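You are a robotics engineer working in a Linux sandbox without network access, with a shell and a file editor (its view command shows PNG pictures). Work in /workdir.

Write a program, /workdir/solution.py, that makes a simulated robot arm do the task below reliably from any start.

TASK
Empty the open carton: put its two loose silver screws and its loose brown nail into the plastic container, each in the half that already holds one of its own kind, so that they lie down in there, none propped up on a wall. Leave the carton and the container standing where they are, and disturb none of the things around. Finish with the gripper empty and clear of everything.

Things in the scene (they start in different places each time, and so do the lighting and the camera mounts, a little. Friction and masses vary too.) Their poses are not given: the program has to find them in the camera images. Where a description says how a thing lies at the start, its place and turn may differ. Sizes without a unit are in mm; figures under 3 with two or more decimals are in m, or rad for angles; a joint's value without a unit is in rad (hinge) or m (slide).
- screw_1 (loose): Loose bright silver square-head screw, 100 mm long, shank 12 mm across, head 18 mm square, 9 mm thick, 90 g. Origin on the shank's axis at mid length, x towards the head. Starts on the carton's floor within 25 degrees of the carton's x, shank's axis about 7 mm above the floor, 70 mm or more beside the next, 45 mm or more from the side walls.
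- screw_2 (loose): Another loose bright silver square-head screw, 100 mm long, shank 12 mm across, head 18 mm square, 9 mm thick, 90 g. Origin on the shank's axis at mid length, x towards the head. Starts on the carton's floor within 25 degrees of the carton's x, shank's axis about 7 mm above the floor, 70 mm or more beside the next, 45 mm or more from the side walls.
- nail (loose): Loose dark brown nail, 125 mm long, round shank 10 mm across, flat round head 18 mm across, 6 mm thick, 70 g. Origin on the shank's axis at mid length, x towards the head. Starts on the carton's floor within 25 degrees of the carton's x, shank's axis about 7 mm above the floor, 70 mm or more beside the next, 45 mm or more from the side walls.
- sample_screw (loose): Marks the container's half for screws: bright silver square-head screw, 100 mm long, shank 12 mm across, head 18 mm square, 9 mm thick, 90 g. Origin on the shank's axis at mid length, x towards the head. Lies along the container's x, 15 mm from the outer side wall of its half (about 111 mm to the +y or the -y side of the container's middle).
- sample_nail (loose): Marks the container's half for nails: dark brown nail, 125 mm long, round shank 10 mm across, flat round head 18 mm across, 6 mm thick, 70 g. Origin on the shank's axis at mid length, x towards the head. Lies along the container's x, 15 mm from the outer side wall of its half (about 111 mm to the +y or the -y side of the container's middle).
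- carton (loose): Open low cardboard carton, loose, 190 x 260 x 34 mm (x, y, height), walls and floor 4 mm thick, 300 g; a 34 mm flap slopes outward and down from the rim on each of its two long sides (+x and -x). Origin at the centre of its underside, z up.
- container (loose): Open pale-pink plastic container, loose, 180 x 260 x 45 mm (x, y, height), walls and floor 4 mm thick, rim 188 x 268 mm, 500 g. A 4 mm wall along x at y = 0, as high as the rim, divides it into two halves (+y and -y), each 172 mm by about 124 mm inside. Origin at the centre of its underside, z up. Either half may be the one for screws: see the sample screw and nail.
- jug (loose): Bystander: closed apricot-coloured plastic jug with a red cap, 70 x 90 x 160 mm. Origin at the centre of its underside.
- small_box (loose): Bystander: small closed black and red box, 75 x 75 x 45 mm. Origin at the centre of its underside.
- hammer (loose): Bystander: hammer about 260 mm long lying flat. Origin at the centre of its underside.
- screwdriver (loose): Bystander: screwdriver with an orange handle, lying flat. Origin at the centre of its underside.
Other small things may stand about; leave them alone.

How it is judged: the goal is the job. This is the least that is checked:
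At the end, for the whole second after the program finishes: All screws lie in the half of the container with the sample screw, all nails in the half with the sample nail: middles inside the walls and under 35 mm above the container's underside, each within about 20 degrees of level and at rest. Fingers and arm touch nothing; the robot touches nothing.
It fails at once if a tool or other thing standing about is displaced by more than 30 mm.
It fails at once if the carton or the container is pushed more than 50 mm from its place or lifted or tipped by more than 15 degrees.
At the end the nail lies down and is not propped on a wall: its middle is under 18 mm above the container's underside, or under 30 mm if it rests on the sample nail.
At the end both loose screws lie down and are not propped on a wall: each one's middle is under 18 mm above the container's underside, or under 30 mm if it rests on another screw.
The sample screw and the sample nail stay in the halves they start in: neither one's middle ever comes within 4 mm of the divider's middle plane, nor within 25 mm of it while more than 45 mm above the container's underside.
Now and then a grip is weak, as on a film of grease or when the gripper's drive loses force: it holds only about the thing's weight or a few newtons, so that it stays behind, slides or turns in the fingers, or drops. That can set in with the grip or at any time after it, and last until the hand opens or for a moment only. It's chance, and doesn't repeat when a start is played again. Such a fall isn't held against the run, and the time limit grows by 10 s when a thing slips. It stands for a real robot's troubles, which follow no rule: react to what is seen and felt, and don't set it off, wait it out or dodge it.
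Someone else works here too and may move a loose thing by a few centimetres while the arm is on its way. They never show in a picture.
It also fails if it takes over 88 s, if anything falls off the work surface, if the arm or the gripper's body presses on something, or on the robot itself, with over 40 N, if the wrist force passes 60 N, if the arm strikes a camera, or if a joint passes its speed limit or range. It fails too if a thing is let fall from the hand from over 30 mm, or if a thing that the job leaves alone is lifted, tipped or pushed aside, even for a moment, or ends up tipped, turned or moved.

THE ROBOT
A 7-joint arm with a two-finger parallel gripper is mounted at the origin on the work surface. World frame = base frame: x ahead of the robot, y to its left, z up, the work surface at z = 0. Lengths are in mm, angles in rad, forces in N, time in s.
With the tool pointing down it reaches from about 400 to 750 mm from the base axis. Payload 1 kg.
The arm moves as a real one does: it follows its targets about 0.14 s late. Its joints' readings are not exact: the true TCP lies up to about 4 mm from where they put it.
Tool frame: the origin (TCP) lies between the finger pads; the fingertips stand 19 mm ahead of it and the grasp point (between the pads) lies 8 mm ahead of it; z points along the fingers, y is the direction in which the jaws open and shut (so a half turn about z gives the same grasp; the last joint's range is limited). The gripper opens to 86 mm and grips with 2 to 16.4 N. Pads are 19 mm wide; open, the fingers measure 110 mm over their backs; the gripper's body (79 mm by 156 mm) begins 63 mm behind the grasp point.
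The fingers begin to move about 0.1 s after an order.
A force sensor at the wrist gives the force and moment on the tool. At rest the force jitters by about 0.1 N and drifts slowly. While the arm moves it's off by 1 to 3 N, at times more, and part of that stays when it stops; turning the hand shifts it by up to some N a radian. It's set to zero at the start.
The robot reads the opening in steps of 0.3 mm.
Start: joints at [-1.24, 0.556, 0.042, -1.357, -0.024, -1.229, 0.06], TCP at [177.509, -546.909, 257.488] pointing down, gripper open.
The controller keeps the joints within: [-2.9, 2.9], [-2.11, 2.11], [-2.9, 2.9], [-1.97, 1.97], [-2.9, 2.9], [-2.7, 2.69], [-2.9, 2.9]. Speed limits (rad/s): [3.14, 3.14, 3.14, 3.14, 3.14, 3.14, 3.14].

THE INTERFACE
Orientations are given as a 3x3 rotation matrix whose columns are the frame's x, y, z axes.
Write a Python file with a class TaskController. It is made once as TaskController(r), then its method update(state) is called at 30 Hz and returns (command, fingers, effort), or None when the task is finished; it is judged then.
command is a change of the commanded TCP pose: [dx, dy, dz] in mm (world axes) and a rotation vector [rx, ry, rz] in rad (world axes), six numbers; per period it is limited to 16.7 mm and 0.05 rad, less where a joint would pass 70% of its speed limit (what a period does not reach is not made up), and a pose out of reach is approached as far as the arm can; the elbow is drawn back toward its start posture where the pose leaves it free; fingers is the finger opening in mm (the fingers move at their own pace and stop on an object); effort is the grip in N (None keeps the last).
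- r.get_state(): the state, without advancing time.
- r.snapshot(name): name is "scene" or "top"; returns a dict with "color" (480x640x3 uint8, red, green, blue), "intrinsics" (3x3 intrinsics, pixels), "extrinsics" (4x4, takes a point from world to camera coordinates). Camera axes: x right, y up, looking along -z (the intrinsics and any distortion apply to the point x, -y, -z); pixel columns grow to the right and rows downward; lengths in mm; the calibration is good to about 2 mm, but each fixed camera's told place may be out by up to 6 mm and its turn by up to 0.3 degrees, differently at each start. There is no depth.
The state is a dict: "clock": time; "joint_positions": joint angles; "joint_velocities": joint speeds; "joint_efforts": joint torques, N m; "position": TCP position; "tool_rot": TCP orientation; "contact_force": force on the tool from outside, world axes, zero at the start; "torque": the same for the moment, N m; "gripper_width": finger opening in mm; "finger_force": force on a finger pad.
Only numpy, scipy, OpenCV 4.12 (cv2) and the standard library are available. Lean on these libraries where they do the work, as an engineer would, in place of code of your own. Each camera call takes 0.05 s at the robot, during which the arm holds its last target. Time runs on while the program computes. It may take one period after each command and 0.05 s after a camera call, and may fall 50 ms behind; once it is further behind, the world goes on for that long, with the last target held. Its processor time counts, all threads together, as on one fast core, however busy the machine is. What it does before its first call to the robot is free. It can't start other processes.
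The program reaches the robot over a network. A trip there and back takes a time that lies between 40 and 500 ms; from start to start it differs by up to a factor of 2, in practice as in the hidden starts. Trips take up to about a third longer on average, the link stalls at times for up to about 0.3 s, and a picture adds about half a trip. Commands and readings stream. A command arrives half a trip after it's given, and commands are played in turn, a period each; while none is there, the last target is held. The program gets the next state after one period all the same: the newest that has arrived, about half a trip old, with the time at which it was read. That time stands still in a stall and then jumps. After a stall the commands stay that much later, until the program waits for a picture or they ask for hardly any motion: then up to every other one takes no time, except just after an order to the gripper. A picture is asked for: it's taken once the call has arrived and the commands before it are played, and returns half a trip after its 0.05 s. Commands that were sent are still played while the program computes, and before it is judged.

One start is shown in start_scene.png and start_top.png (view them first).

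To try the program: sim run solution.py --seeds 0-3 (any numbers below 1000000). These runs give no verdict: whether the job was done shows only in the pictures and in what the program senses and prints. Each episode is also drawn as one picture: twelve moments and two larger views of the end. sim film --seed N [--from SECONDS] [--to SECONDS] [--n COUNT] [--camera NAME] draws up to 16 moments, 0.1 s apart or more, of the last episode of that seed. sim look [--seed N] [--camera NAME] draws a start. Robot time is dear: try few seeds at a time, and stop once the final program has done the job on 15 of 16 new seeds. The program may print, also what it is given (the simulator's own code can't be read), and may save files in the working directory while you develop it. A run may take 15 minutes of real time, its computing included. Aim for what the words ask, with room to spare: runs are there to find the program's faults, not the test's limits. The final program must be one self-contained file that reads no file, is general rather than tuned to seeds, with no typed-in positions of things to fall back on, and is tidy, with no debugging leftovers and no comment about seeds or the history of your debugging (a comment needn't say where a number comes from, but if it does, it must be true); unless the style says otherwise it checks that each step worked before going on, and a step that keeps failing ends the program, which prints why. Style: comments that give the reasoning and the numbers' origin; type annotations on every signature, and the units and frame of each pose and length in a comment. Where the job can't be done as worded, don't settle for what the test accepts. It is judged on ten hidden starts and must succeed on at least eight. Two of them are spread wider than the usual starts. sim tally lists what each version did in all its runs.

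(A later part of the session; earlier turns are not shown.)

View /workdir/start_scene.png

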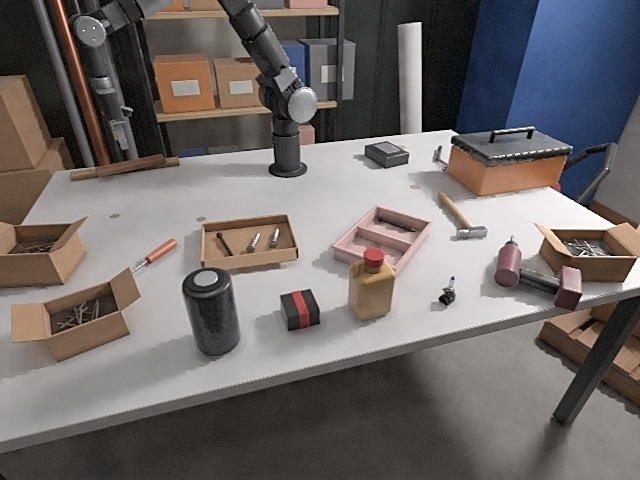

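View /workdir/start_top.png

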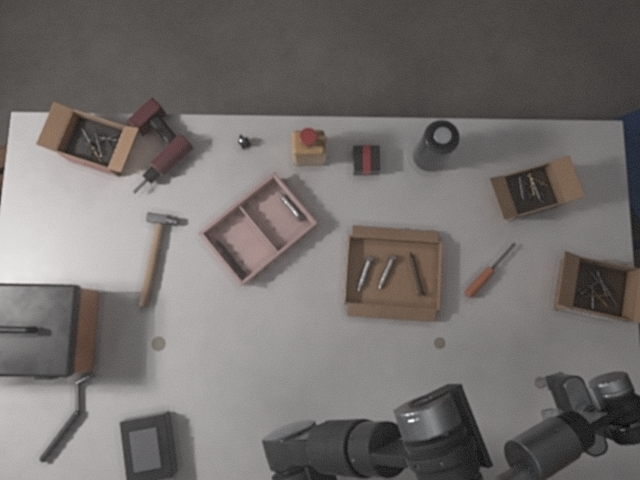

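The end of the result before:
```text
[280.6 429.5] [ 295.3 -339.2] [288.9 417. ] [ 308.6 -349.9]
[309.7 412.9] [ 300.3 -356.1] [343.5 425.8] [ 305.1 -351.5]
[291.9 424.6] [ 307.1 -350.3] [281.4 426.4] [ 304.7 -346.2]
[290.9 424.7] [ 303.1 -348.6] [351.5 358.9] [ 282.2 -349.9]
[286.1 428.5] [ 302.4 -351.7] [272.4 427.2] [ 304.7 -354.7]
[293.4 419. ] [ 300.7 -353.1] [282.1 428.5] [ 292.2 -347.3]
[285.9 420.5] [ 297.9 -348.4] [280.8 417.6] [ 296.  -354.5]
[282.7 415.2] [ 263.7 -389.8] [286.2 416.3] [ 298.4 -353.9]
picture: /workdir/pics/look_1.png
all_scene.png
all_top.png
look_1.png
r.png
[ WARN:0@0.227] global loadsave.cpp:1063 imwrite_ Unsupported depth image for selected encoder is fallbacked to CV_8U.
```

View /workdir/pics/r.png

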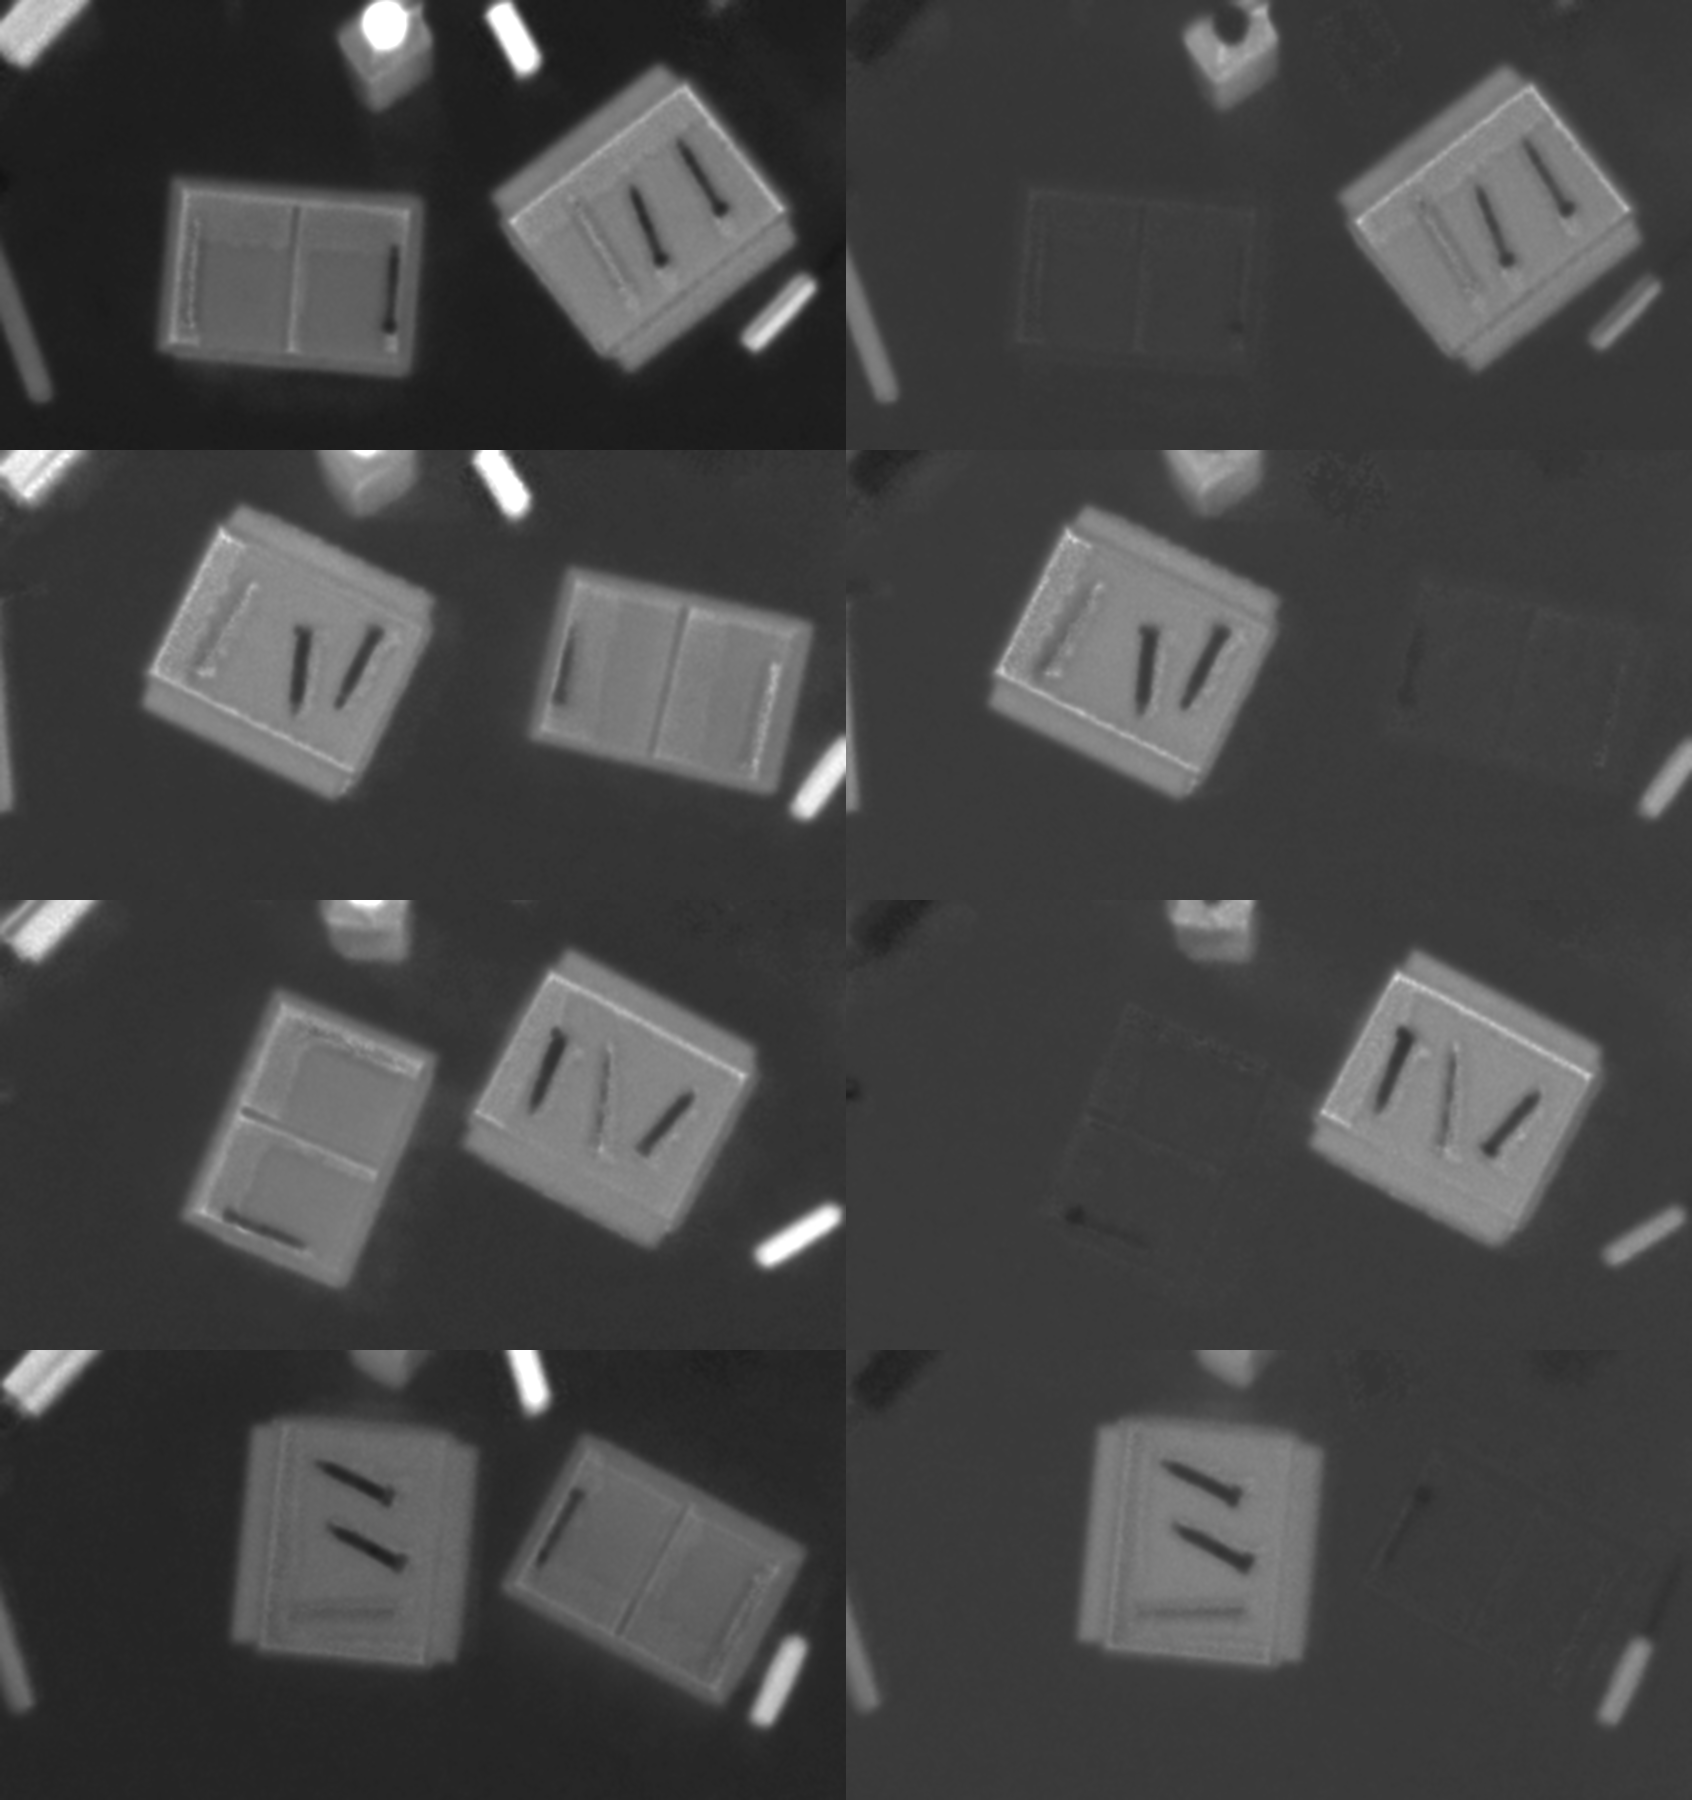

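```bash
cd /workdir; cat > exp1.py <<'E'
import numpy as np, pickle
from scipy.spatial.transform import Rotation as Ro
def down(yaw): 
    c,s=np.cos(yaw),np.sin(yaw); return np.array([[c,s,0],[s,-c,0],[0,0,-1.]])
class TaskController:
    def __init__(s,r):
        s.r=r; s.st=r.get_state(); s.p=s.st['position'].copy(); s.R=s.st['tool_rot'].copy(); s.f=86; s.log=[]; s.pics=[]; s.g=s.run()
    def move(s,p,R,T):
        p0=s.p.copy(); rv=Ro.from_matrix(R@s.R.T).as_rotvec(); n=int(T*30); u0=0; p=np.array(p,float)
        for i in range(1,n+1):
            u=.5-.5*np.cos(np.pi*i/n); d=u-u0; u0=u
            s.p=s.p+(p-p0)*d; s.R=Ro.from_rotvec(rv*d).as_matrix()@s.R
            yield np.r_[(p-p0)*d,rv*d]
    def wait(s,T):
        for i in range(int(T*30)): yield np.zeros(6)
    def pic(s): s.pics.append((s.st,s.r.snapshot('top'),s.r.snapshot('scene')))
    def run(s):
        yield from s.wait(.5); s.pic()
        yield from s.move([430,-200,200],down(-.4),1.5); yield from s.wait(.8)
        yield from s.move([430,-50,45],down(0),1.5); yield from s.wait(.8); s.pic()
        s.f=0; yield from s.wait(1.5); s.pic()
        f0=s.st['contact_force'][2]
        for i in range(90):
            if abs(s.st['contact_force'][2]-f0)>6: break
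            s.p[2]-=.6; yield np.array([0,0,-.6,0,0,0])
        yield from s.wait(.8)
        yield from s.move([430,-50,120],down(0),.8); yield from s.wait(.6)
        s.f=86
        yield from s.move([540,0,140],Ro.from_rotvec([0,-.6,0]).as_matrix()@down(0),1.2); yield from s.wait(.8); s.pic()
        s.f=0; yield from s.wait(1.2); s.pic(); s.f=50
        yield from s.move([560,-200,90],down(-.3),1.5); yield from s.wait(.8); s.pic()
        yield from s.move([560,150,90],down(1.5),2); yield from s.wait(.8); s.pic()
        yield from s.move([420,-330,120],down(-.7),2.2); yield from s.wait(.8); s.pic()
        pickle.dump((s.log,s.pics),open('exp1.pkl','wb'))
    def update(s,st):
        s.st=st; s.log.append((st,s.p.copy(),s.R.copy(),s.f))
        c=next(s.g,None)
        return None if c is None else (c,s.f,16.)
E
sim run exp1.py --seeds 2; cat > v3.py <<'E'
import pickle,cv2,numpy as np
from scipy.spatial.transform import Rotation as Ro
np.set_printoptions(precision=1,suppress=True,linewidth=200)
log,pics=pickle.load(open('exp1.pkl','rb'))
for i,(st,p,R,f) in enumerate(log):
    if i%6==0 or 190<i<270 and i%2==0: print(i,f"{st['clock']:.2f}",p,st['position']-p,Ro.from_matrix(st['tool_rot']@R.T).as_rotvec()*1e3,st['contact_force'],st['torque']*1e3,f,round(st['gripper_width'],1),round(st['finger_force'],1), round(st['joint_positions'][6],2))
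cv2.imwrite('pics/r.png',np.vstack([np.hstack([pics[r*3+c][1]['color'] if r*3+c<8 else pics[5][2]['color'] for c in range(3)]) for r in range(3)])[...,::-1])
E
python3 v3.py
```

View /workdir/pics/r.png

```text
seed 2: ran (26.05 s)
  peaks (forces smoothed over 0.04 s; joint_speed as a share of its limit): {'wrist_N': 32.67, 'joint_speed': 0.66}
seed 2 drawn, picture: /workdir/pics/film_9_2.png
1 run
0 0.00 [ 177.5 -542.6  247.8] [0. 0. 0.] [0. 0. 0.] [0. 0. 0.] [ 1.   5.1 -2.8] 86 85.5 0.0 0.06
6 0.17 [ 177.5 -542.6  247.8] [-0.  -0.2  0.5] [-1.  -0.1 -0.1] [-0.1  0.1  0.5] [ -6.4   1.  -10.5] 86 85.5 0.0 0.06
12 0.38 [ 177.5 -542.6  247.8] [-0.  -0.2  0.4] [-1.  -0.2 -0. ] [ 0.3 -0.3  0.1] [1.2 1.1 8.8] 86 85.5 0.0 0.06
18 0.87 [ 180.3 -538.9  247.3] [-2.8 -4.3  1.5] [-2.1 -0.2 -9.5] [ 0.1 -0.7  1. ] [-20.5   0.7   4.4] 86 85.5 0.0 0.06
24 1.07 [ 201.6 -509.9  243.2] [-22.4 -30.6   6.2] [ -5.6  -0.  -73.7] [-1.2 -1.7  1.3] [-61.6  69.9   8.5] 86 85.5 0.0 0.06
30 1.26 [ 240.7 -457.   235.9] [-40.7 -56.3  13.5] [ -10.7   -2.1 -137.3] [-1.  -2.   0.6] [-38.7  38.    5.4] 86 85.5 0.0 0.04
36 1.47 [ 290.6 -389.2  226.4] [-49.5 -69.4  16.3] [  -9.5   -4.9 -170.7] [ 0.4 -0.3 -0.6] [-28.5  13.5  -5.5] 86 85.5 0.0 0.03
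42 1.66 [ 342.8 -318.4  216.5] [-53.6 -76.   18. ] [  -8.2   -7.7 -184. ] [-0.8 -0.7  0.3] [-2.7 15.6  8. ] 86 85.5 0.0 0.02
48 1.86 [ 388.2 -256.7  207.9] [-47.1 -67.6  17.3] [  -7.   -10.5 -161.5] [ 0.5 -0.   0.4] [11.2  2.   1.6] 86 85.5 0.0 0.04
54 2.07 [ 419.1 -214.8  202.1] [-31.5 -45.9  14.7] [  -6.4  -13.3 -106.8] [ 1.2  0.1 -0.3] [ 23.2 -21.    7.7] 86 85.5 0.0 0.07
60 2.26 [ 430. -200.  200.] [-13.1 -21.   14.7] [-10.5 -21.2 -43.8] [0.6 0.7 1.3] [ 34.2 -36.8   7.7] 86 85.5 0.0 0.09
66 2.47 [ 430. -200.  200.] [-3.2 -2.8  9.6] [ -7.5 -14.7  -0.7] [-0.3  0.8  0.1] [53.2 18.5 -4.8] 86 85.5 0.0 0.09
72 2.67 [ 430. -200.  200.] [-1.2 -4.7  9.6] [-11.7 -16.1  -0.4] [-0.3  0.   1. ] [-30.   25.   -3.5] 86 85.5 0.0 0.09
78 2.87 [ 430. -200.  200.] [-0.4 -4.5  9.6] [-10.7 -17.4  -0.9] [-0.1  0.4  1.1] [ 1.   9.2 -0.4] 86 85.5 0.0 0.08
84 3.07 [ 430. -200.  200.] [-0.  -4.4  9.6] [-10.5 -18.1  -0.7] [0.2 0.4 0.8] [7.7 7.8 3.8] 86 85.5 0.0 0.07
90 3.27 [ 430.  -193.5  193.3] [ -0.  -10.6  16.1] [-10.5 -18.1 -17.2] [ 0.1 -0.   1.3] [-8.9 -9.3 -9.9] 86 85.5 0.0 0.06
96 3.47 [ 430.  -175.2  174.4] [  3.3 -23.   29.6] [-12.5 -26.  -46.7] [-0.7  0.1  2. ] [-28.5   0.8  -0.2] 86 85.5 0.0 0.06
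102 3.66 [ 430.  -148.2  146.4] [  1.5 -31.2  37.8] [ -9.  -21.9 -71.6] [-0.6 -0.3  0.7] [ 0.5 26.3 -6.1] 86 85.5 0.0 0.04
108 3.86 [ 430.  -117.2  114.4] [  1.9 -35.5  42.3] [ -7.2 -22.8 -82.6] [-0.2  0.   2.2] [-0.6 19.4 -6.4] 86 85.5 0.0 0.02
114 4.07 [430.  -87.5  83.8] [  2.2 -32.5  39.8] [ -3.5 -23.  -75.6] [1.2 0.3 0.3] [-16.6  13.8   9. ] 86 85.5 0.0 -0.05
120 4.27 [430.  -64.3  59.8] [  2.4 -25.4  33. ] [ -1.2 -22.2 -57.9] [0.7 1.1 0.7] [18.6 13.   4.1] 86 85.5 0.0 -0.15
126 4.47 [430.  -51.6  46.7] [  2.3 -14.9  22.3] [ -0.8 -21.5 -30.1] [-0.8  1.7  0.9] [20.9 15.1 -7.2] 86 85.5 0.0 -0.25
132 4.67 [430. -50.  45.] [ 1.4 -4.8 11.4] [ -1.3 -20.5  -3.1] [-0.1  1.2  1.2] [ 22.5  22.1 -11.2] 86 85.5 0.0 -0.3
138 4.87 [430. -50.  45.] [ 0.7 -4.6 10. ] [ -2.6 -21.8  -1. ] [0.1 0.8 1. ] [-14.1   7.4   5.5] 86 85.5 0.0 -0.3
144 5.07 [430. -50.  45.] [ 0.3 -4.6  9.9] [ -2.5 -21.4  -1.4] [-0.2  0.8  0.9] [ 1.6  0.9 -9.1] 86 85.5 0.0 -0.31
150 5.27 [430. -50.  45.] [ 0.1 -4.6  9.8] [ -2.5 -21.1  -1.5] [0.1 0.7 1. ] [ -1.6  14.2 -13.3] 86 85.5 0.0 -0.31
156 5.76 [430. -50.  45.] [ 0.1 -4.2  9.8] [ -2.4 -21.   -0.6] [-0.4  1.   1.4] [-6.3  5.7 -3.8] 0 85.5 0.0 -0.31
162 5.96 [430. -50.  45.] [ 0.  -4.2  9.6] [ -2.5 -20.6  -0.5] [-0.4  1.   1.3] [-9.1 -1.4 -5.9] 0 67.2 0.0 -0.31
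168 6.16 [430. -50.  45.] [-0.2 -4.2  9.4] [ -2.4 -19.9  -0.6] [-0.2  1.2  1.2] [-10.3  22.6  10.9] 0 31.2 0.0 -0.31
174 6.36 [430. -50.  45.] [-0.2 -4.2  9.4] [ -2.4 -19.9  -0.6] [0.  0.6 0.8] [-1.1  5.8  7.4] 0 1.8 0.0 -0.31
180 6.56 [430. -50.  45.] [-0.1 -4.2  9.4] [ -2.5 -20.   -0.5] [-0.1  0.7  1. ] [ 2.8  6.7 -1.9] 0 0.6 0.0 -0.31
186 6.76 [430. -50.  45.] [-0.1 -4.2  9.4] [ -2.5 -20.   -0.6] [0.  0.7 0.8] [-3.   6.5  8.2] 0 0.6 0.0 -0.31
192 6.95 [430. -50.  45.] [-0.1 -4.2  9.4] [ -2.5 -20.   -0.6] [0.  0.8 0.9] [-7.8 21.6 -4.8] 0 0.6 0.0 -0.31
194 7.03 [430. -50.  45.] [-0.1 -4.3  9.4] [ -2.5 -20.   -0.6] [0. 1. 1.] [-8.5  5.4  2.5] 0 0.6 0.0 -0.31
196 7.09 [430. -50.  45.] [-0.1 -4.2  9.4] [ -2.4 -20.   -0.6] [-0.1  0.8  1. ] [14.5 -3.3 -4.3] 0 0.6 0.0 -0.31
198 7.16 [430. -50.  45.] [-0.1 -4.2  9.4] [ -2.5 -20.   -0.6] [-0.3  0.8  1.1] [ 1.2  7.6 -3.5] 0 0.6 0.0 -0.31
200 7.51 [430.  -50.   43.8] [-0.2 -4.2 10.6] [ -2.5 -19.9  -0.6] [-0.2  0.9  1. ] [ 5.1 10.8  0.6] 0 0.6 0.0 -0.31
202 7.58 [430.  -50.   42.6] [-0.1 -4.2 11.8] [ -2.5 -20.   -0.6] [-0.2  0.9  1.1] [-9.1 13.8 -3.8] 0 0.6 0.0 -0.31
204 7.64 [430.  -50.   41.4] [ 0.1 -4.1 12.7] [ -2.2 -20.7  -0.7] [-0.2  0.8  1.3] [-2.  -2.  -2.8] 0 0.6 0.0 -0.31
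206 7.71 [430.  -50.   40.2] [ 0.  -4.2 12.8] [ -2.2 -20.5  -0.8] [-0.2  0.7  0.5] [-0.2  2.4  3.2] 0 0.6 0.0 -0.31
208 7.78 [430. -50.  39.] [-0.1 -4.4 12.9] [ -2.5 -20.2  -1. ] [-0.5  1.3  0.8] [ -8.2  21.9 -10.8] 0 0.6 0.0 -0.31
210 7.84 [430.  -50.   37.8] [ 0.1 -4.3 13. ] [ -2.5 -20.5  -0.9] [-0.7  0.4  0.7] [-0.1  4.4 -1.3] 0 0.6 0.0 -0.31
212 7.90 [430.  -50.   36.6] [-0.1 -4.2 13.1] [ -2.4 -20.2  -0.8] [-0.9  0.5  0.9] [ -1.8  31.4 -14.5] 0 0.6 0.0 -0.32
214 7.97 [430.  -50.   35.4] [ 0.1 -4.3 13. ] [ -2.5 -20.7  -0.7] [-0.3  0.6  1.4] [-2.4  3.3 -6.7] 0 0.6 0.0 -0.32
216 8.04 [430.  -50.   34.2] [ 0.1 -4.3 13.1] [ -2.5 -20.6  -0.8] [-0.1  1.3  1.2] [ -2.7  13.1 -10.4] 0 0.6 0.0 -0.32
218 8.11 [430. -50.  33.] [ 0.2 -4.3 13.1] [ -2.5 -20.8  -0.8] [0.1 0.9 1.7] [-6.   6.1 -4.7] 0 0.6 0.0 -0.32
220 8.18 [430.  -50.   31.8] [ 0.2 -4.3 13.1] [ -2.4 -20.9  -0.7] [-0.4  0.6  1.1] [-0.5  2.3 -5.5] 0 0.6 0.0 -0.33
222 8.24 [430.  -50.   30.6] [-0.1 -4.3 13.1] [ -2.4 -20.5  -0.8] [-0.6  1.1  0.9] [-15.8  -8.2 -16.2] 0 0.6 0.0 -0.33
224 8.31 [430.  -50.   29.4] [-0.4 -4.3 13. ] [ -2.3 -19.8  -0.9] [-0.4  1.2  0.6] [ 4.5 12.7 -9.2] 0 0.6 0.0 -0.33
226 8.37 [430.  -50.   28.2] [-0.2 -4.3 13.2] [ -2.4 -20.3  -0.8] [-0.4  0.9  1.1] [-6.8 13.5 -9.6] 0 0.6 0.0 -0.33
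228 8.44 [430. -50.  27.] [-0.3 -4.3 13. ] [ -2.4 -20.1  -0.8] [0.5 0.5 0.9] [ 1.5 23.7  0.8] 0 0.6 0.0 -0.34
230 8.51 [430.  -50.   25.8] [-0.2 -4.3 13.1] [ -2.4 -20.3  -0.8] [-0.2  0.6  0.9] [  4.2   0.1 -12. ] 0 0.6 0.0 -0.34
232 8.57 [430.  -50.   24.6] [-0.2 -4.3 13.1] [ -2.4 -20.3  -0.8] [-0.2  0.6  0.5] [  7.5   1.8 -17.9] 0 0.6 0.0 -0.34
234 8.63 [430.  -50.   23.4] [-0.2 -4.3 13.2] [ -2.4 -20.3  -0.8] [-0.2  0.3  1.1] [-4.2 15.4 -3.9] 0 0.6 0.0 -0.34
236 8.71 [430.  -50.   22.2] [-0.1 -4.3 13.1] [ -2.4 -20.5  -0.8] [-0.2  0.7  0.5] [ 0.9  1.7 -9.9] 0 0.6 0.0 -0.35
238 8.77 [430. -50.  21.] [-0.1 -4.2 13.2] [ -2.4 -20.5  -0.7] [-0.4  0.6  0.6] [ 5.4 -2.5 -0.9] 0 0.6 0.0 -0.35
240 8.84 [430.  -50.   19.8] [-0.  -4.2 13.1] [ -2.4 -20.5  -0.7] [-0.2  0.7  1.6] [-3.9 13.3 -1.5] 0 0.6 0.0 -0.35
242 8.90 [430.  -50.   18.6] [-0.  -4.2 13.3] [ -2.4 -20.6  -0.6] [0.2 1.  1. ] [-10.2   6.2   0.3] 0 0.6 0.0 -0.35
244 8.97 [430.  -50.   17.4] [ 0.  -4.1 13.1] [ -2.4 -20.6  -0.4] [0.1 0.9 1.1] [ -8.6  18.2 -12.9] 0 0.6 0.0 -0.36
246 9.04 [430.  -50.   16.2] [ 0.1 -4.1 13.1] [ -2.5 -20.7  -0.3] [-0.4  0.7  1.1] [ 4.  16.1 -8.2] 0 0.6 0.0 -0.36
248 9.10 [430. -50.  15.] [ 0.1 -4.1 13.3] [ -2.5 -20.7  -0.2] [-0.3  1.   1.3] [ -0.6  10.4 -11.7] 0 0.6 0.0 -0.36
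250 9.18 [430.  -50.   13.8] [ 0.1 -4.1 13.2] [ -2.6 -20.8  -0.1] [-0.2  0.6  0.8] [ 9.  1. -5.] 0 0.6 0.0 -0.36
252 9.24 [430.  -50.   12.6] [ 0.1 -4.  13.2] [ -2.7 -20.8   0. ] [-0.1  0.9  0.6] [-4.7  7.8 -7.6] 0 0.6 0.0 -0.37
254 9.31 [430.  -50.   11.4] [ 0.2 -4.  13.2] [ -2.8 -20.8   0.1] [-0.1  0.8  1. ] [ 2.8  9.5 -2.1] 0 0.6 0.0 -0.37
256 9.37 [430.  -50.   10.2] [ 0.2 -4.  13.4] [ -2.9 -20.8   0.2] [-0.4  1.2  1.3] [-7.   8.3 -3. ] 0 0.6 0.0 -0.37
258 9.44 [430. -50.   9.] [ 0.2 -4.  13.3] [ -3.1 -21.    0.3] [-0.   0.7  1.3] [ -8.4  17.6 -11.4] 0 0.6 0.0 -0.37
260 9.50 [430.  -50.    7.8] [ 0.2 -4.  13.5] [ -3.2 -21.    0.4] [-0.3  0.6  1. ] [ -6.6   7.8 -10.5] 0 0.6 0.0 -0.37
262 9.57 [430.  -50.    6.6] [ 0.3 -4.1 13.8] [ -3.1 -20.4   0.6] [-1.7  0.9  5.3] [113.7 338.3 -15.5] 0 0.6 1.6 -0.38
264 9.64 [430. -50.   6.] [ 0.3 -4.  14.3] [ -3.  -20.7   1.1] [-2.1  2.  15.8] [267.6 472.8  -2.3] 0 0.6 6.9 -0.38
266 9.71 [430. -50.   6.] [ 0.3 -4.1 14.2] [ -2.6 -20.9   1.3] [-3.2  2.9 24.3] [430.1 654.6  13.5] 0 0.6 11.4 -0.38
268 9.78 [430. -50.   6.] [ 0.3 -4.1 14.2] [ -2.5 -20.9   1.6] [-4.1  3.4 30.7] [497.2 820.9   7.1] 0 0.6 14.7 -0.38
270 9.84 [430. -50.   6.] [ 0.2 -4.1 14.2] [ -2.3 -21.    1.6] [-4.6  3.4 32.2] [506.5 887.   11.5] 0 0.6 15.4 -0.38
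276 10.04 [430. -50.   6.] [ 0.2 -4.1 14.2] [ -2.3 -21.2   1.7] [-4.9  3.6 32.6] [509.9 944.7   5.4] 0 0.6 15.6 -0.38
282 10.24 [430. -50.   6.] [ 0.2 -4.1 14.2] [ -2.3 -21.2   1.7] [-4.8  3.4 32.6] [494.8 941.4  -3.3] 0 0.6 15.6 -0.38
288 10.44 [430.  -50.    6.5] [ 0.3 -4.1 13.7] [ -2.3 -21.3   1.7] [-4.7  3.4 32.5] [497.1 943.6  -3.7] 0 0.6 15.6 -0.38
294 10.63 [430.  -50.   28.3] [ 0.2 -4.1 -8.1] [ -2.2 -21.2   1.2] [-4.   4.2 29.8] [652.1 749.8  20.5] 0 0.6 14.5 -0.38
300 10.84 [430.  -50.   70.4] [ -6.6  -4.5 -35.8] [-0.5 -5.3 -5.4] [-0.4 -0.   0.3] [ -0.8 -21.6  -3. ] 0 0.6 0.0 -0.37
306 11.03 [430.  -50.  108.2] [ -5.6  -4.4 -34.3] [-0.2 -7.5 -5.3] [-0.4  1.   1. ] [-1.5 -3.3 -1.7] 0 0.6 0.0 -0.34
312 11.23 [430. -50. 120.] [-4.7 -4.3 -8.9] [  0.1 -10.7  -4.9] [-0.5  0.8  1.4] [-3.6 -0.2 -5.1] 0 0.6 0.0 -0.31
318 11.44 [430. -50. 120.] [-2.7 -4.5  5.8] [ -1.1 -14.5  -3.5] [-0.4  0.5  1.1] [-13.7 -12.2  -7.5] 0 0.6 0.0 -0.3
324 11.63 [430. -50. 120.] [-1.4 -4.4  8.1] [ -1.8 -17.1  -2. ] [-0.4  1.2  0.6] [ -1.6   0.5 -11.7] 0 0.6 0.0 -0.3
330 11.84 [430.2 -49.9 120. ] [-0.7 -4.4  9.1] [ -2.1 -18.3  -1.2] [0.1 0.8 1. ] [-8.5  9.3  0.1] 86 0.6 0.0 -0.3
336 12.03 [439.9 -45.5 121.8] [-9.9 -8.6  7.9] [-2.4 32.6 -0.6] [-0.4  0.6  0.9] [-0.4 66.6  0.6] 86 6.6 0.0 -0.3
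342 12.24 [461.8 -35.6 125.8] [-17.4 -14.1   7.4] [-4.2 86.3 -0.3] [-0.2  0.5  0.1] [ 2.4 75.3 -8.3] 86 42.6 0.0 -0.31
348 12.44 [489.8 -22.8 130.9] [-23.8 -16.4   6.5] [ -2.5 120.5   1. ] [0.4 0.8 1.6] [-22.2 128.7 -11.8] 86 78.9 0.0 -0.35
354 12.64 [516.5 -10.7 135.7] [-22.8 -14.    8.4] [  2.7 113.1   5.3] [-1.   0.6  2.1] [  4.1 223.7  -6.3] 86 85.5 0.0 -0.5
360 12.83 [534.8  -2.3 139.1] [-15.3  -9.4  12. ] [ 5.7 71.   9.2] [-0.5  1.7  2.1] [  3.1 296.9 -13.3] 86 85.5 0.0 -0.81
366 13.04 [540.  -0. 140.] [-2.3 -1.4 14.8] [ 5.  -1.4 10.9] [-0.5  1.2  1.4] [ 10.5 339.9   1.6] 86 85.5 0.0 -1.22
372 13.24 [540.  -0. 140.] [ 3.3 -0.8 16.1] [ -0.1 -30.7   6.8] [-0.9  0.9  1.2] [ -5.6 354.7 -18.4] 86 85.5 0.0 -1.38
378 13.44 [540.  -0. 140.] [ 1.6 -2.5 12.7] [ -1.5 -26.1   2.3] [-0.9  0.9  1.2] [-20.2 360.1 -18.5] 86 85.5 0.0 -1.4
384 13.64 [540.  -0. 140.] [ 0.5 -4.  10.6] [ -2. -22.  -1.] [-0.1  1.1  1.4] [ -9.4 364.5 -10.4] 86 85.5 0.0 -1.4
390 14.12 [540.  -0. 140.] [-0.1 -4.4  9.7] [ -1.6 -20.3  -2.2] [-0.4  0.8  0.9] [ -0.3 362.4 -13.3] 0 85.5 0.0 -1.4
396 14.32 [540.  -0. 140.] [-0.1 -4.4  9.7] [ -1.6 -20.2  -2.3] [-0.3  1.1  1. ] [ -4.8 366.5  -1. ] 0 78.3 0.0 -1.4
402 14.53 [540.  -0. 140.] [-0.1 -4.5  9.7] [ -1.6 -20.2  -2.3] [-0.4  1.1  1. ] [ -2.4 369.2  -7.7] 0 43.5 0.0 -1.4
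408 14.72 [540.  -0. 140.] [-0.1 -4.5  9.7] [ -1.5 -20.2  -2.4] [-0.2  0.9  1.2] [  1.7 362.2 -14.2] 0 7.2 0.0 -1.4
414 14.93 [540.  -0. 140.] [-0.1 -4.5  9.7] [ -1.5 -20.2  -2.3] [-0.4  1.   1. ] [ -7.1 363.8  -0.7] 0 0.6 0.0 -1.4
420 15.12 [540.  -0. 140.] [-0.1 -4.5  9.7] [ -1.5 -20.2  -2.3] [-0.4  1.1  1.2] [ -0.2 365.4 -17.4] 0 0.6 0.0 -1.4
426 15.60 [540.   -0.2 139.9] [-0.1 -4.2  9.7] [ -1.6 -20.9  -1.9] [-0.6  1.1  1.2] [ -7.2 369.7 -10.3] 50 0.6 0.0 -1.4
432 15.81 [541.2 -11.7 137.1] [-2.6  5.6 11.7] [ -2.6 -50.    8.5] [-0.1  2.2  2. ] [ 28.2 310.3  20.2] 50 7.8 0.0 -1.38
438 16.01 [543.8 -38.4 130.4] [-6.3 19.3 13.8] [ -7.4 -89.9  27.1] [-0.8  0.7  1.5] [ 25.4 338.    6.5] 50 42.6 0.0 -1.23
444 16.21 [547.6 -75.8 121. ] [-7.  31.  15.7] [ -11.7 -121.8   44.3] [-0.3  1.   0.9] [ 29.  285.8 -10.5] 50 49.8 0.0 -1.03
450 16.41 [ 551.7 -117.4  110.7] [-6.6 39.5 16. ] [ -14.  -134.4   57.3] [0.1 0.8 1.4] [ 27.4 230.4  -3.3] 50 50.1 0.0 -0.85
456 16.61 [ 555.6 -155.9  101. ] [-6.2 36.8 15. ] [ -14.7 -126.1   53.1] [-0.1  1.2  0.9] [  5.6 158.2 -18.1] 50 50.1 0.0 -0.7
462 16.80 [ 558.5 -184.8   93.8] [-6.8 23.7 15. ] [ -20.7 -103.6   35.4] [-1.1 -0.   0.9] [-37.8  88.5 -20.7] 50 50.1 0.0 -0.57
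468 17.01 [ 559.9 -199.    90.2] [-5.8  8.6 10.1] [-13.8 -56.   12.9] [1.1 0.3 0.9] [-22.1  28.4  -5. ] 50 50.1 0.0 -0.47
474 17.21 [ 560. -200.   90.] [-5.2 -4.6  6.4] [ -8.9 -16.9  -6.3] [-0.6  0.9  0.7] [-14.3   8.4 -13.1] 50 50.1 0.0 -0.42
480 17.41 [ 560. -200.   90.] [-2.5 -3.2  4.6] [-5.6 -8.8 -1.4] [0.2 1.4 0.6] [ 22.9 -30.2  -4. ] 50 50.1 0.0 -0.38
486 17.61 [ 560. -200.   90.] [ 1.3 -4.4  9.9] [ -9.3 -19.6   0.7] [-0.   0.4  1.4] [ 6.7 11.5 -3.8] 50 50.1 0.0 -0.36
492 17.81 [ 560. -200.   90.] [ 0.2 -4.4  9.8] [ -8.5 -18.8  -0.6] [-0.3  0.7  1.1] [-2.2 20.3 -9.8] 50 50.1 0.0 -0.33
498 18.29 [ 560.  -196.2   90. ] [-0.1 -8.1  9.6] [ -8.2 -18.5 -20.3] [0.  0.9 1.6] [-4.1 26.3 -4.7] 50 50.1 0.0 -0.31
504 18.49 [ 560.  -176.6   90. ] [ -0.6 -23.6   9.5] [ -7.9 -18.6 -97.4] [0.2 0.5 0.5] [-32.6  14.1  -6.9] 50 50.1 0.0 -0.31
510 18.69 [ 560.  -142.1   90. ] [ -1.5 -40.8   9.9] [  -5.5  -19.6 -174.2] [ 0.4 -0.5  2.2] [-53.9  21.8 -12.6] 50 50.1 0.0 -0.35
516 18.89 [560.  -96.2  90. ] [ -0.7 -50.8  10.1] [  -0.4  -20.7 -230.9] [0.5 0.7 0.1] [-23.5  17.9  -2.1] 50 50.1 0.0 -0.44
522 18.97 [560.  -43.3  90. ] [ -0.6 -87.8  10.3] [   3.   -20.8 -420.3] [-0.1  1.3  0.2] [-24.7  20.4  -6.6] 50 50.1 0.0 -0.48
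528 19.29 [560.   11.4  90. ] [ -0.7 -97.   10.4] [   4.3  -20.5 -452.4] [-0.3 -1.5  1. ] [-167.6   11.5   -3.3] 50 50.1 0.0 -0.61
534 19.49 [560.   62.5  90. ] [  0.  -99.    9.9] [  12.3  -16.2 -478.5] [-0.5  1.1  0.4] [36.2  5.5  1.8] 50 50.1 0.0 -0.72
540 19.68 [560.  105.1  90. ] [  0.2 -91.3  10.3] [  14.6  -13.2 -435. ] [-0.9  0.   0.8] [17.3  7.4 -7.8] 50 50.1 0.0 -0.84
546 19.89 [560.  134.9  90. ] [  1.3 -69.5  10.3] [  17.6  -12.7 -324.2] [-3.   2.   0.8] [21.8 -9.9 10.4] 50 50.1 0.0 -0.97
552 20.08 [560. 149.  90.] [ -1.6 -45.7   8.6] [  17.1   -4.7 -200.5] [-1.9  1.   1.1] [13.8 -4.4  5.2] 50 50.1 0.0 -1.06
558 20.28 [560. 150.  90.] [ -1.9 -19.9   9.8] [ 17.6  -4.2 -67.7] [-1.7  0.8  0.5] [10.7  2.1  3.5] 50 50.1 0.0 -1.13
564 20.48 [560. 150.  90.] [ 0.2 -6.7 12.4] [20.4 -8.6 -9.2] [-1.6  1.7  1.2] [35.6 -5.8  7.2] 50 50.1 0.0 -1.16
570 20.69 [560. 150.  90.] [ 0.1 -4.5 10.6] [19.4 -5.6  1.3] [-1.5  1.1  0.4] [12.   3.6 13.3] 50 50.1 0.0 -1.17
576 20.88 [560. 150.  90.] [-0.3 -2.3  9.7] [21.4 -4.   3.8] [-2.   0.9  0.9] [20.6 -5.3  6.5] 50 50.1 0.0 -1.17
582 21.53 [558.7 145.7  90.3] [1.2 0.1 9.4] [20.  -4.1 19.1] [-1.7  1.3  0.9] [-11.5  -7.2  16.9] 50 50.1 0.0 -1.18
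588 21.73 [552.2 123.3  91.7] [ 7.8 19.   8.2] [ 20.4  -6.3 100.3] [-1.7  1.   1.7] [ 24.  -45.    7.4] 50 50.1 0.0 -1.17
594 21.93 [540.7  83.7  94.1] [10.4 35.7  4.9] [ 18.7  -4.1 174.7] [-1.2  0.6  0.9] [ 28.7 -17.3   8.4] 50 50.1 0.0 -1.12
600 22.12 [525.   30.   97.5] [15.7 50.3  5.3] [ 16.6  -9.9 245.5] [-1.3  1.   1.8] [25.7 -8.7  9.8] 50 50.1 0.0 -1.05
606 22.33 [506.5 -33.4 101.5] [18.5 57.7  5.2] [ 12.8 -14.4 281. ] [-0.6  1.4  1.9] [15.8  0.9  2.3] 50 50.1 0.0 -0.94
612 22.53 [ 486.7 -101.4  105.7] [20.3 62.3  5.2] [  7.6 -17.9 304.8] [-0.4  0.8  1. ] [-12.8   6.8  10.8] 50 50.1 0.0 -0.83
618 22.73 [ 467.1 -168.5  109.9] [22.  64.   5.7] [  0.2 -23.4 325. ] [-0.8  1.5  1. ] [-13.7  -9.2  -1.8] 50 50.1 0.0 -0.72
624 22.93 [ 449.4 -229.2  113.7] [16.9 55.6  8.2] [ -5.2 -23.8 290.2] [-0.4 -0.2  0.5] [-26.9  12.    1.6] 50 50.1 0.0 -0.6
630 23.13 [ 435.  -278.7  116.8] [13.6 45.1  8.7] [-10.  -21.8 241.7] [-1.  -0.2  2.5] [-14.3  24.1   2.3] 50 50.1 0.0 -0.47
636 23.33 [ 425.  -312.8  118.9] [ 9.1 30.4  9.4] [-13.4 -19.4 174.5] [0.7 0.6 1.6] [-36.3  25.7 -12.4] 50 50.1 0.0 -0.35
642 23.53 [ 420.3 -328.9  119.9] [ 3.8 13.  10.3] [-15.  -17.9  94.5] [ 0.7 -0.   0.8] [-26.   25.3  -4.9] 50 50.1 0.0 -0.26
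648 23.73 [ 420. -330.  120.] [-2.5 -4.2 12. ] [-18.6 -16.4  21.7] [ 0.2 -0.4  1.6] [-40.   41.2 -10.8] 50 50.1 0.0 -0.21
654 23.93 [ 420. -330.  120.] [-0.3 -3.3  8.7] [-12.5 -11.8  19.1] [-0.1  0.3  0.9] [ 7.5 -3.6 -7.8] 50 50.1 0.0 -0.19
660 24.12 [ 420. -330.  120.] [ 1.4 -5.   8.6] [-15.2 -13.1  20.1] [0.8 0.2 1.4] [-4.2  1.7 -1.7] 50 50.1 0.0 -0.17
666 24.33 [ 420. -330.  120.] [ 0.2 -4.7  9.4] [-14.9 -13.7  19. ] [0.1 0.  1.2] [-2.3 12.7  2.1] 50 50.1 0.0 -0.16
```

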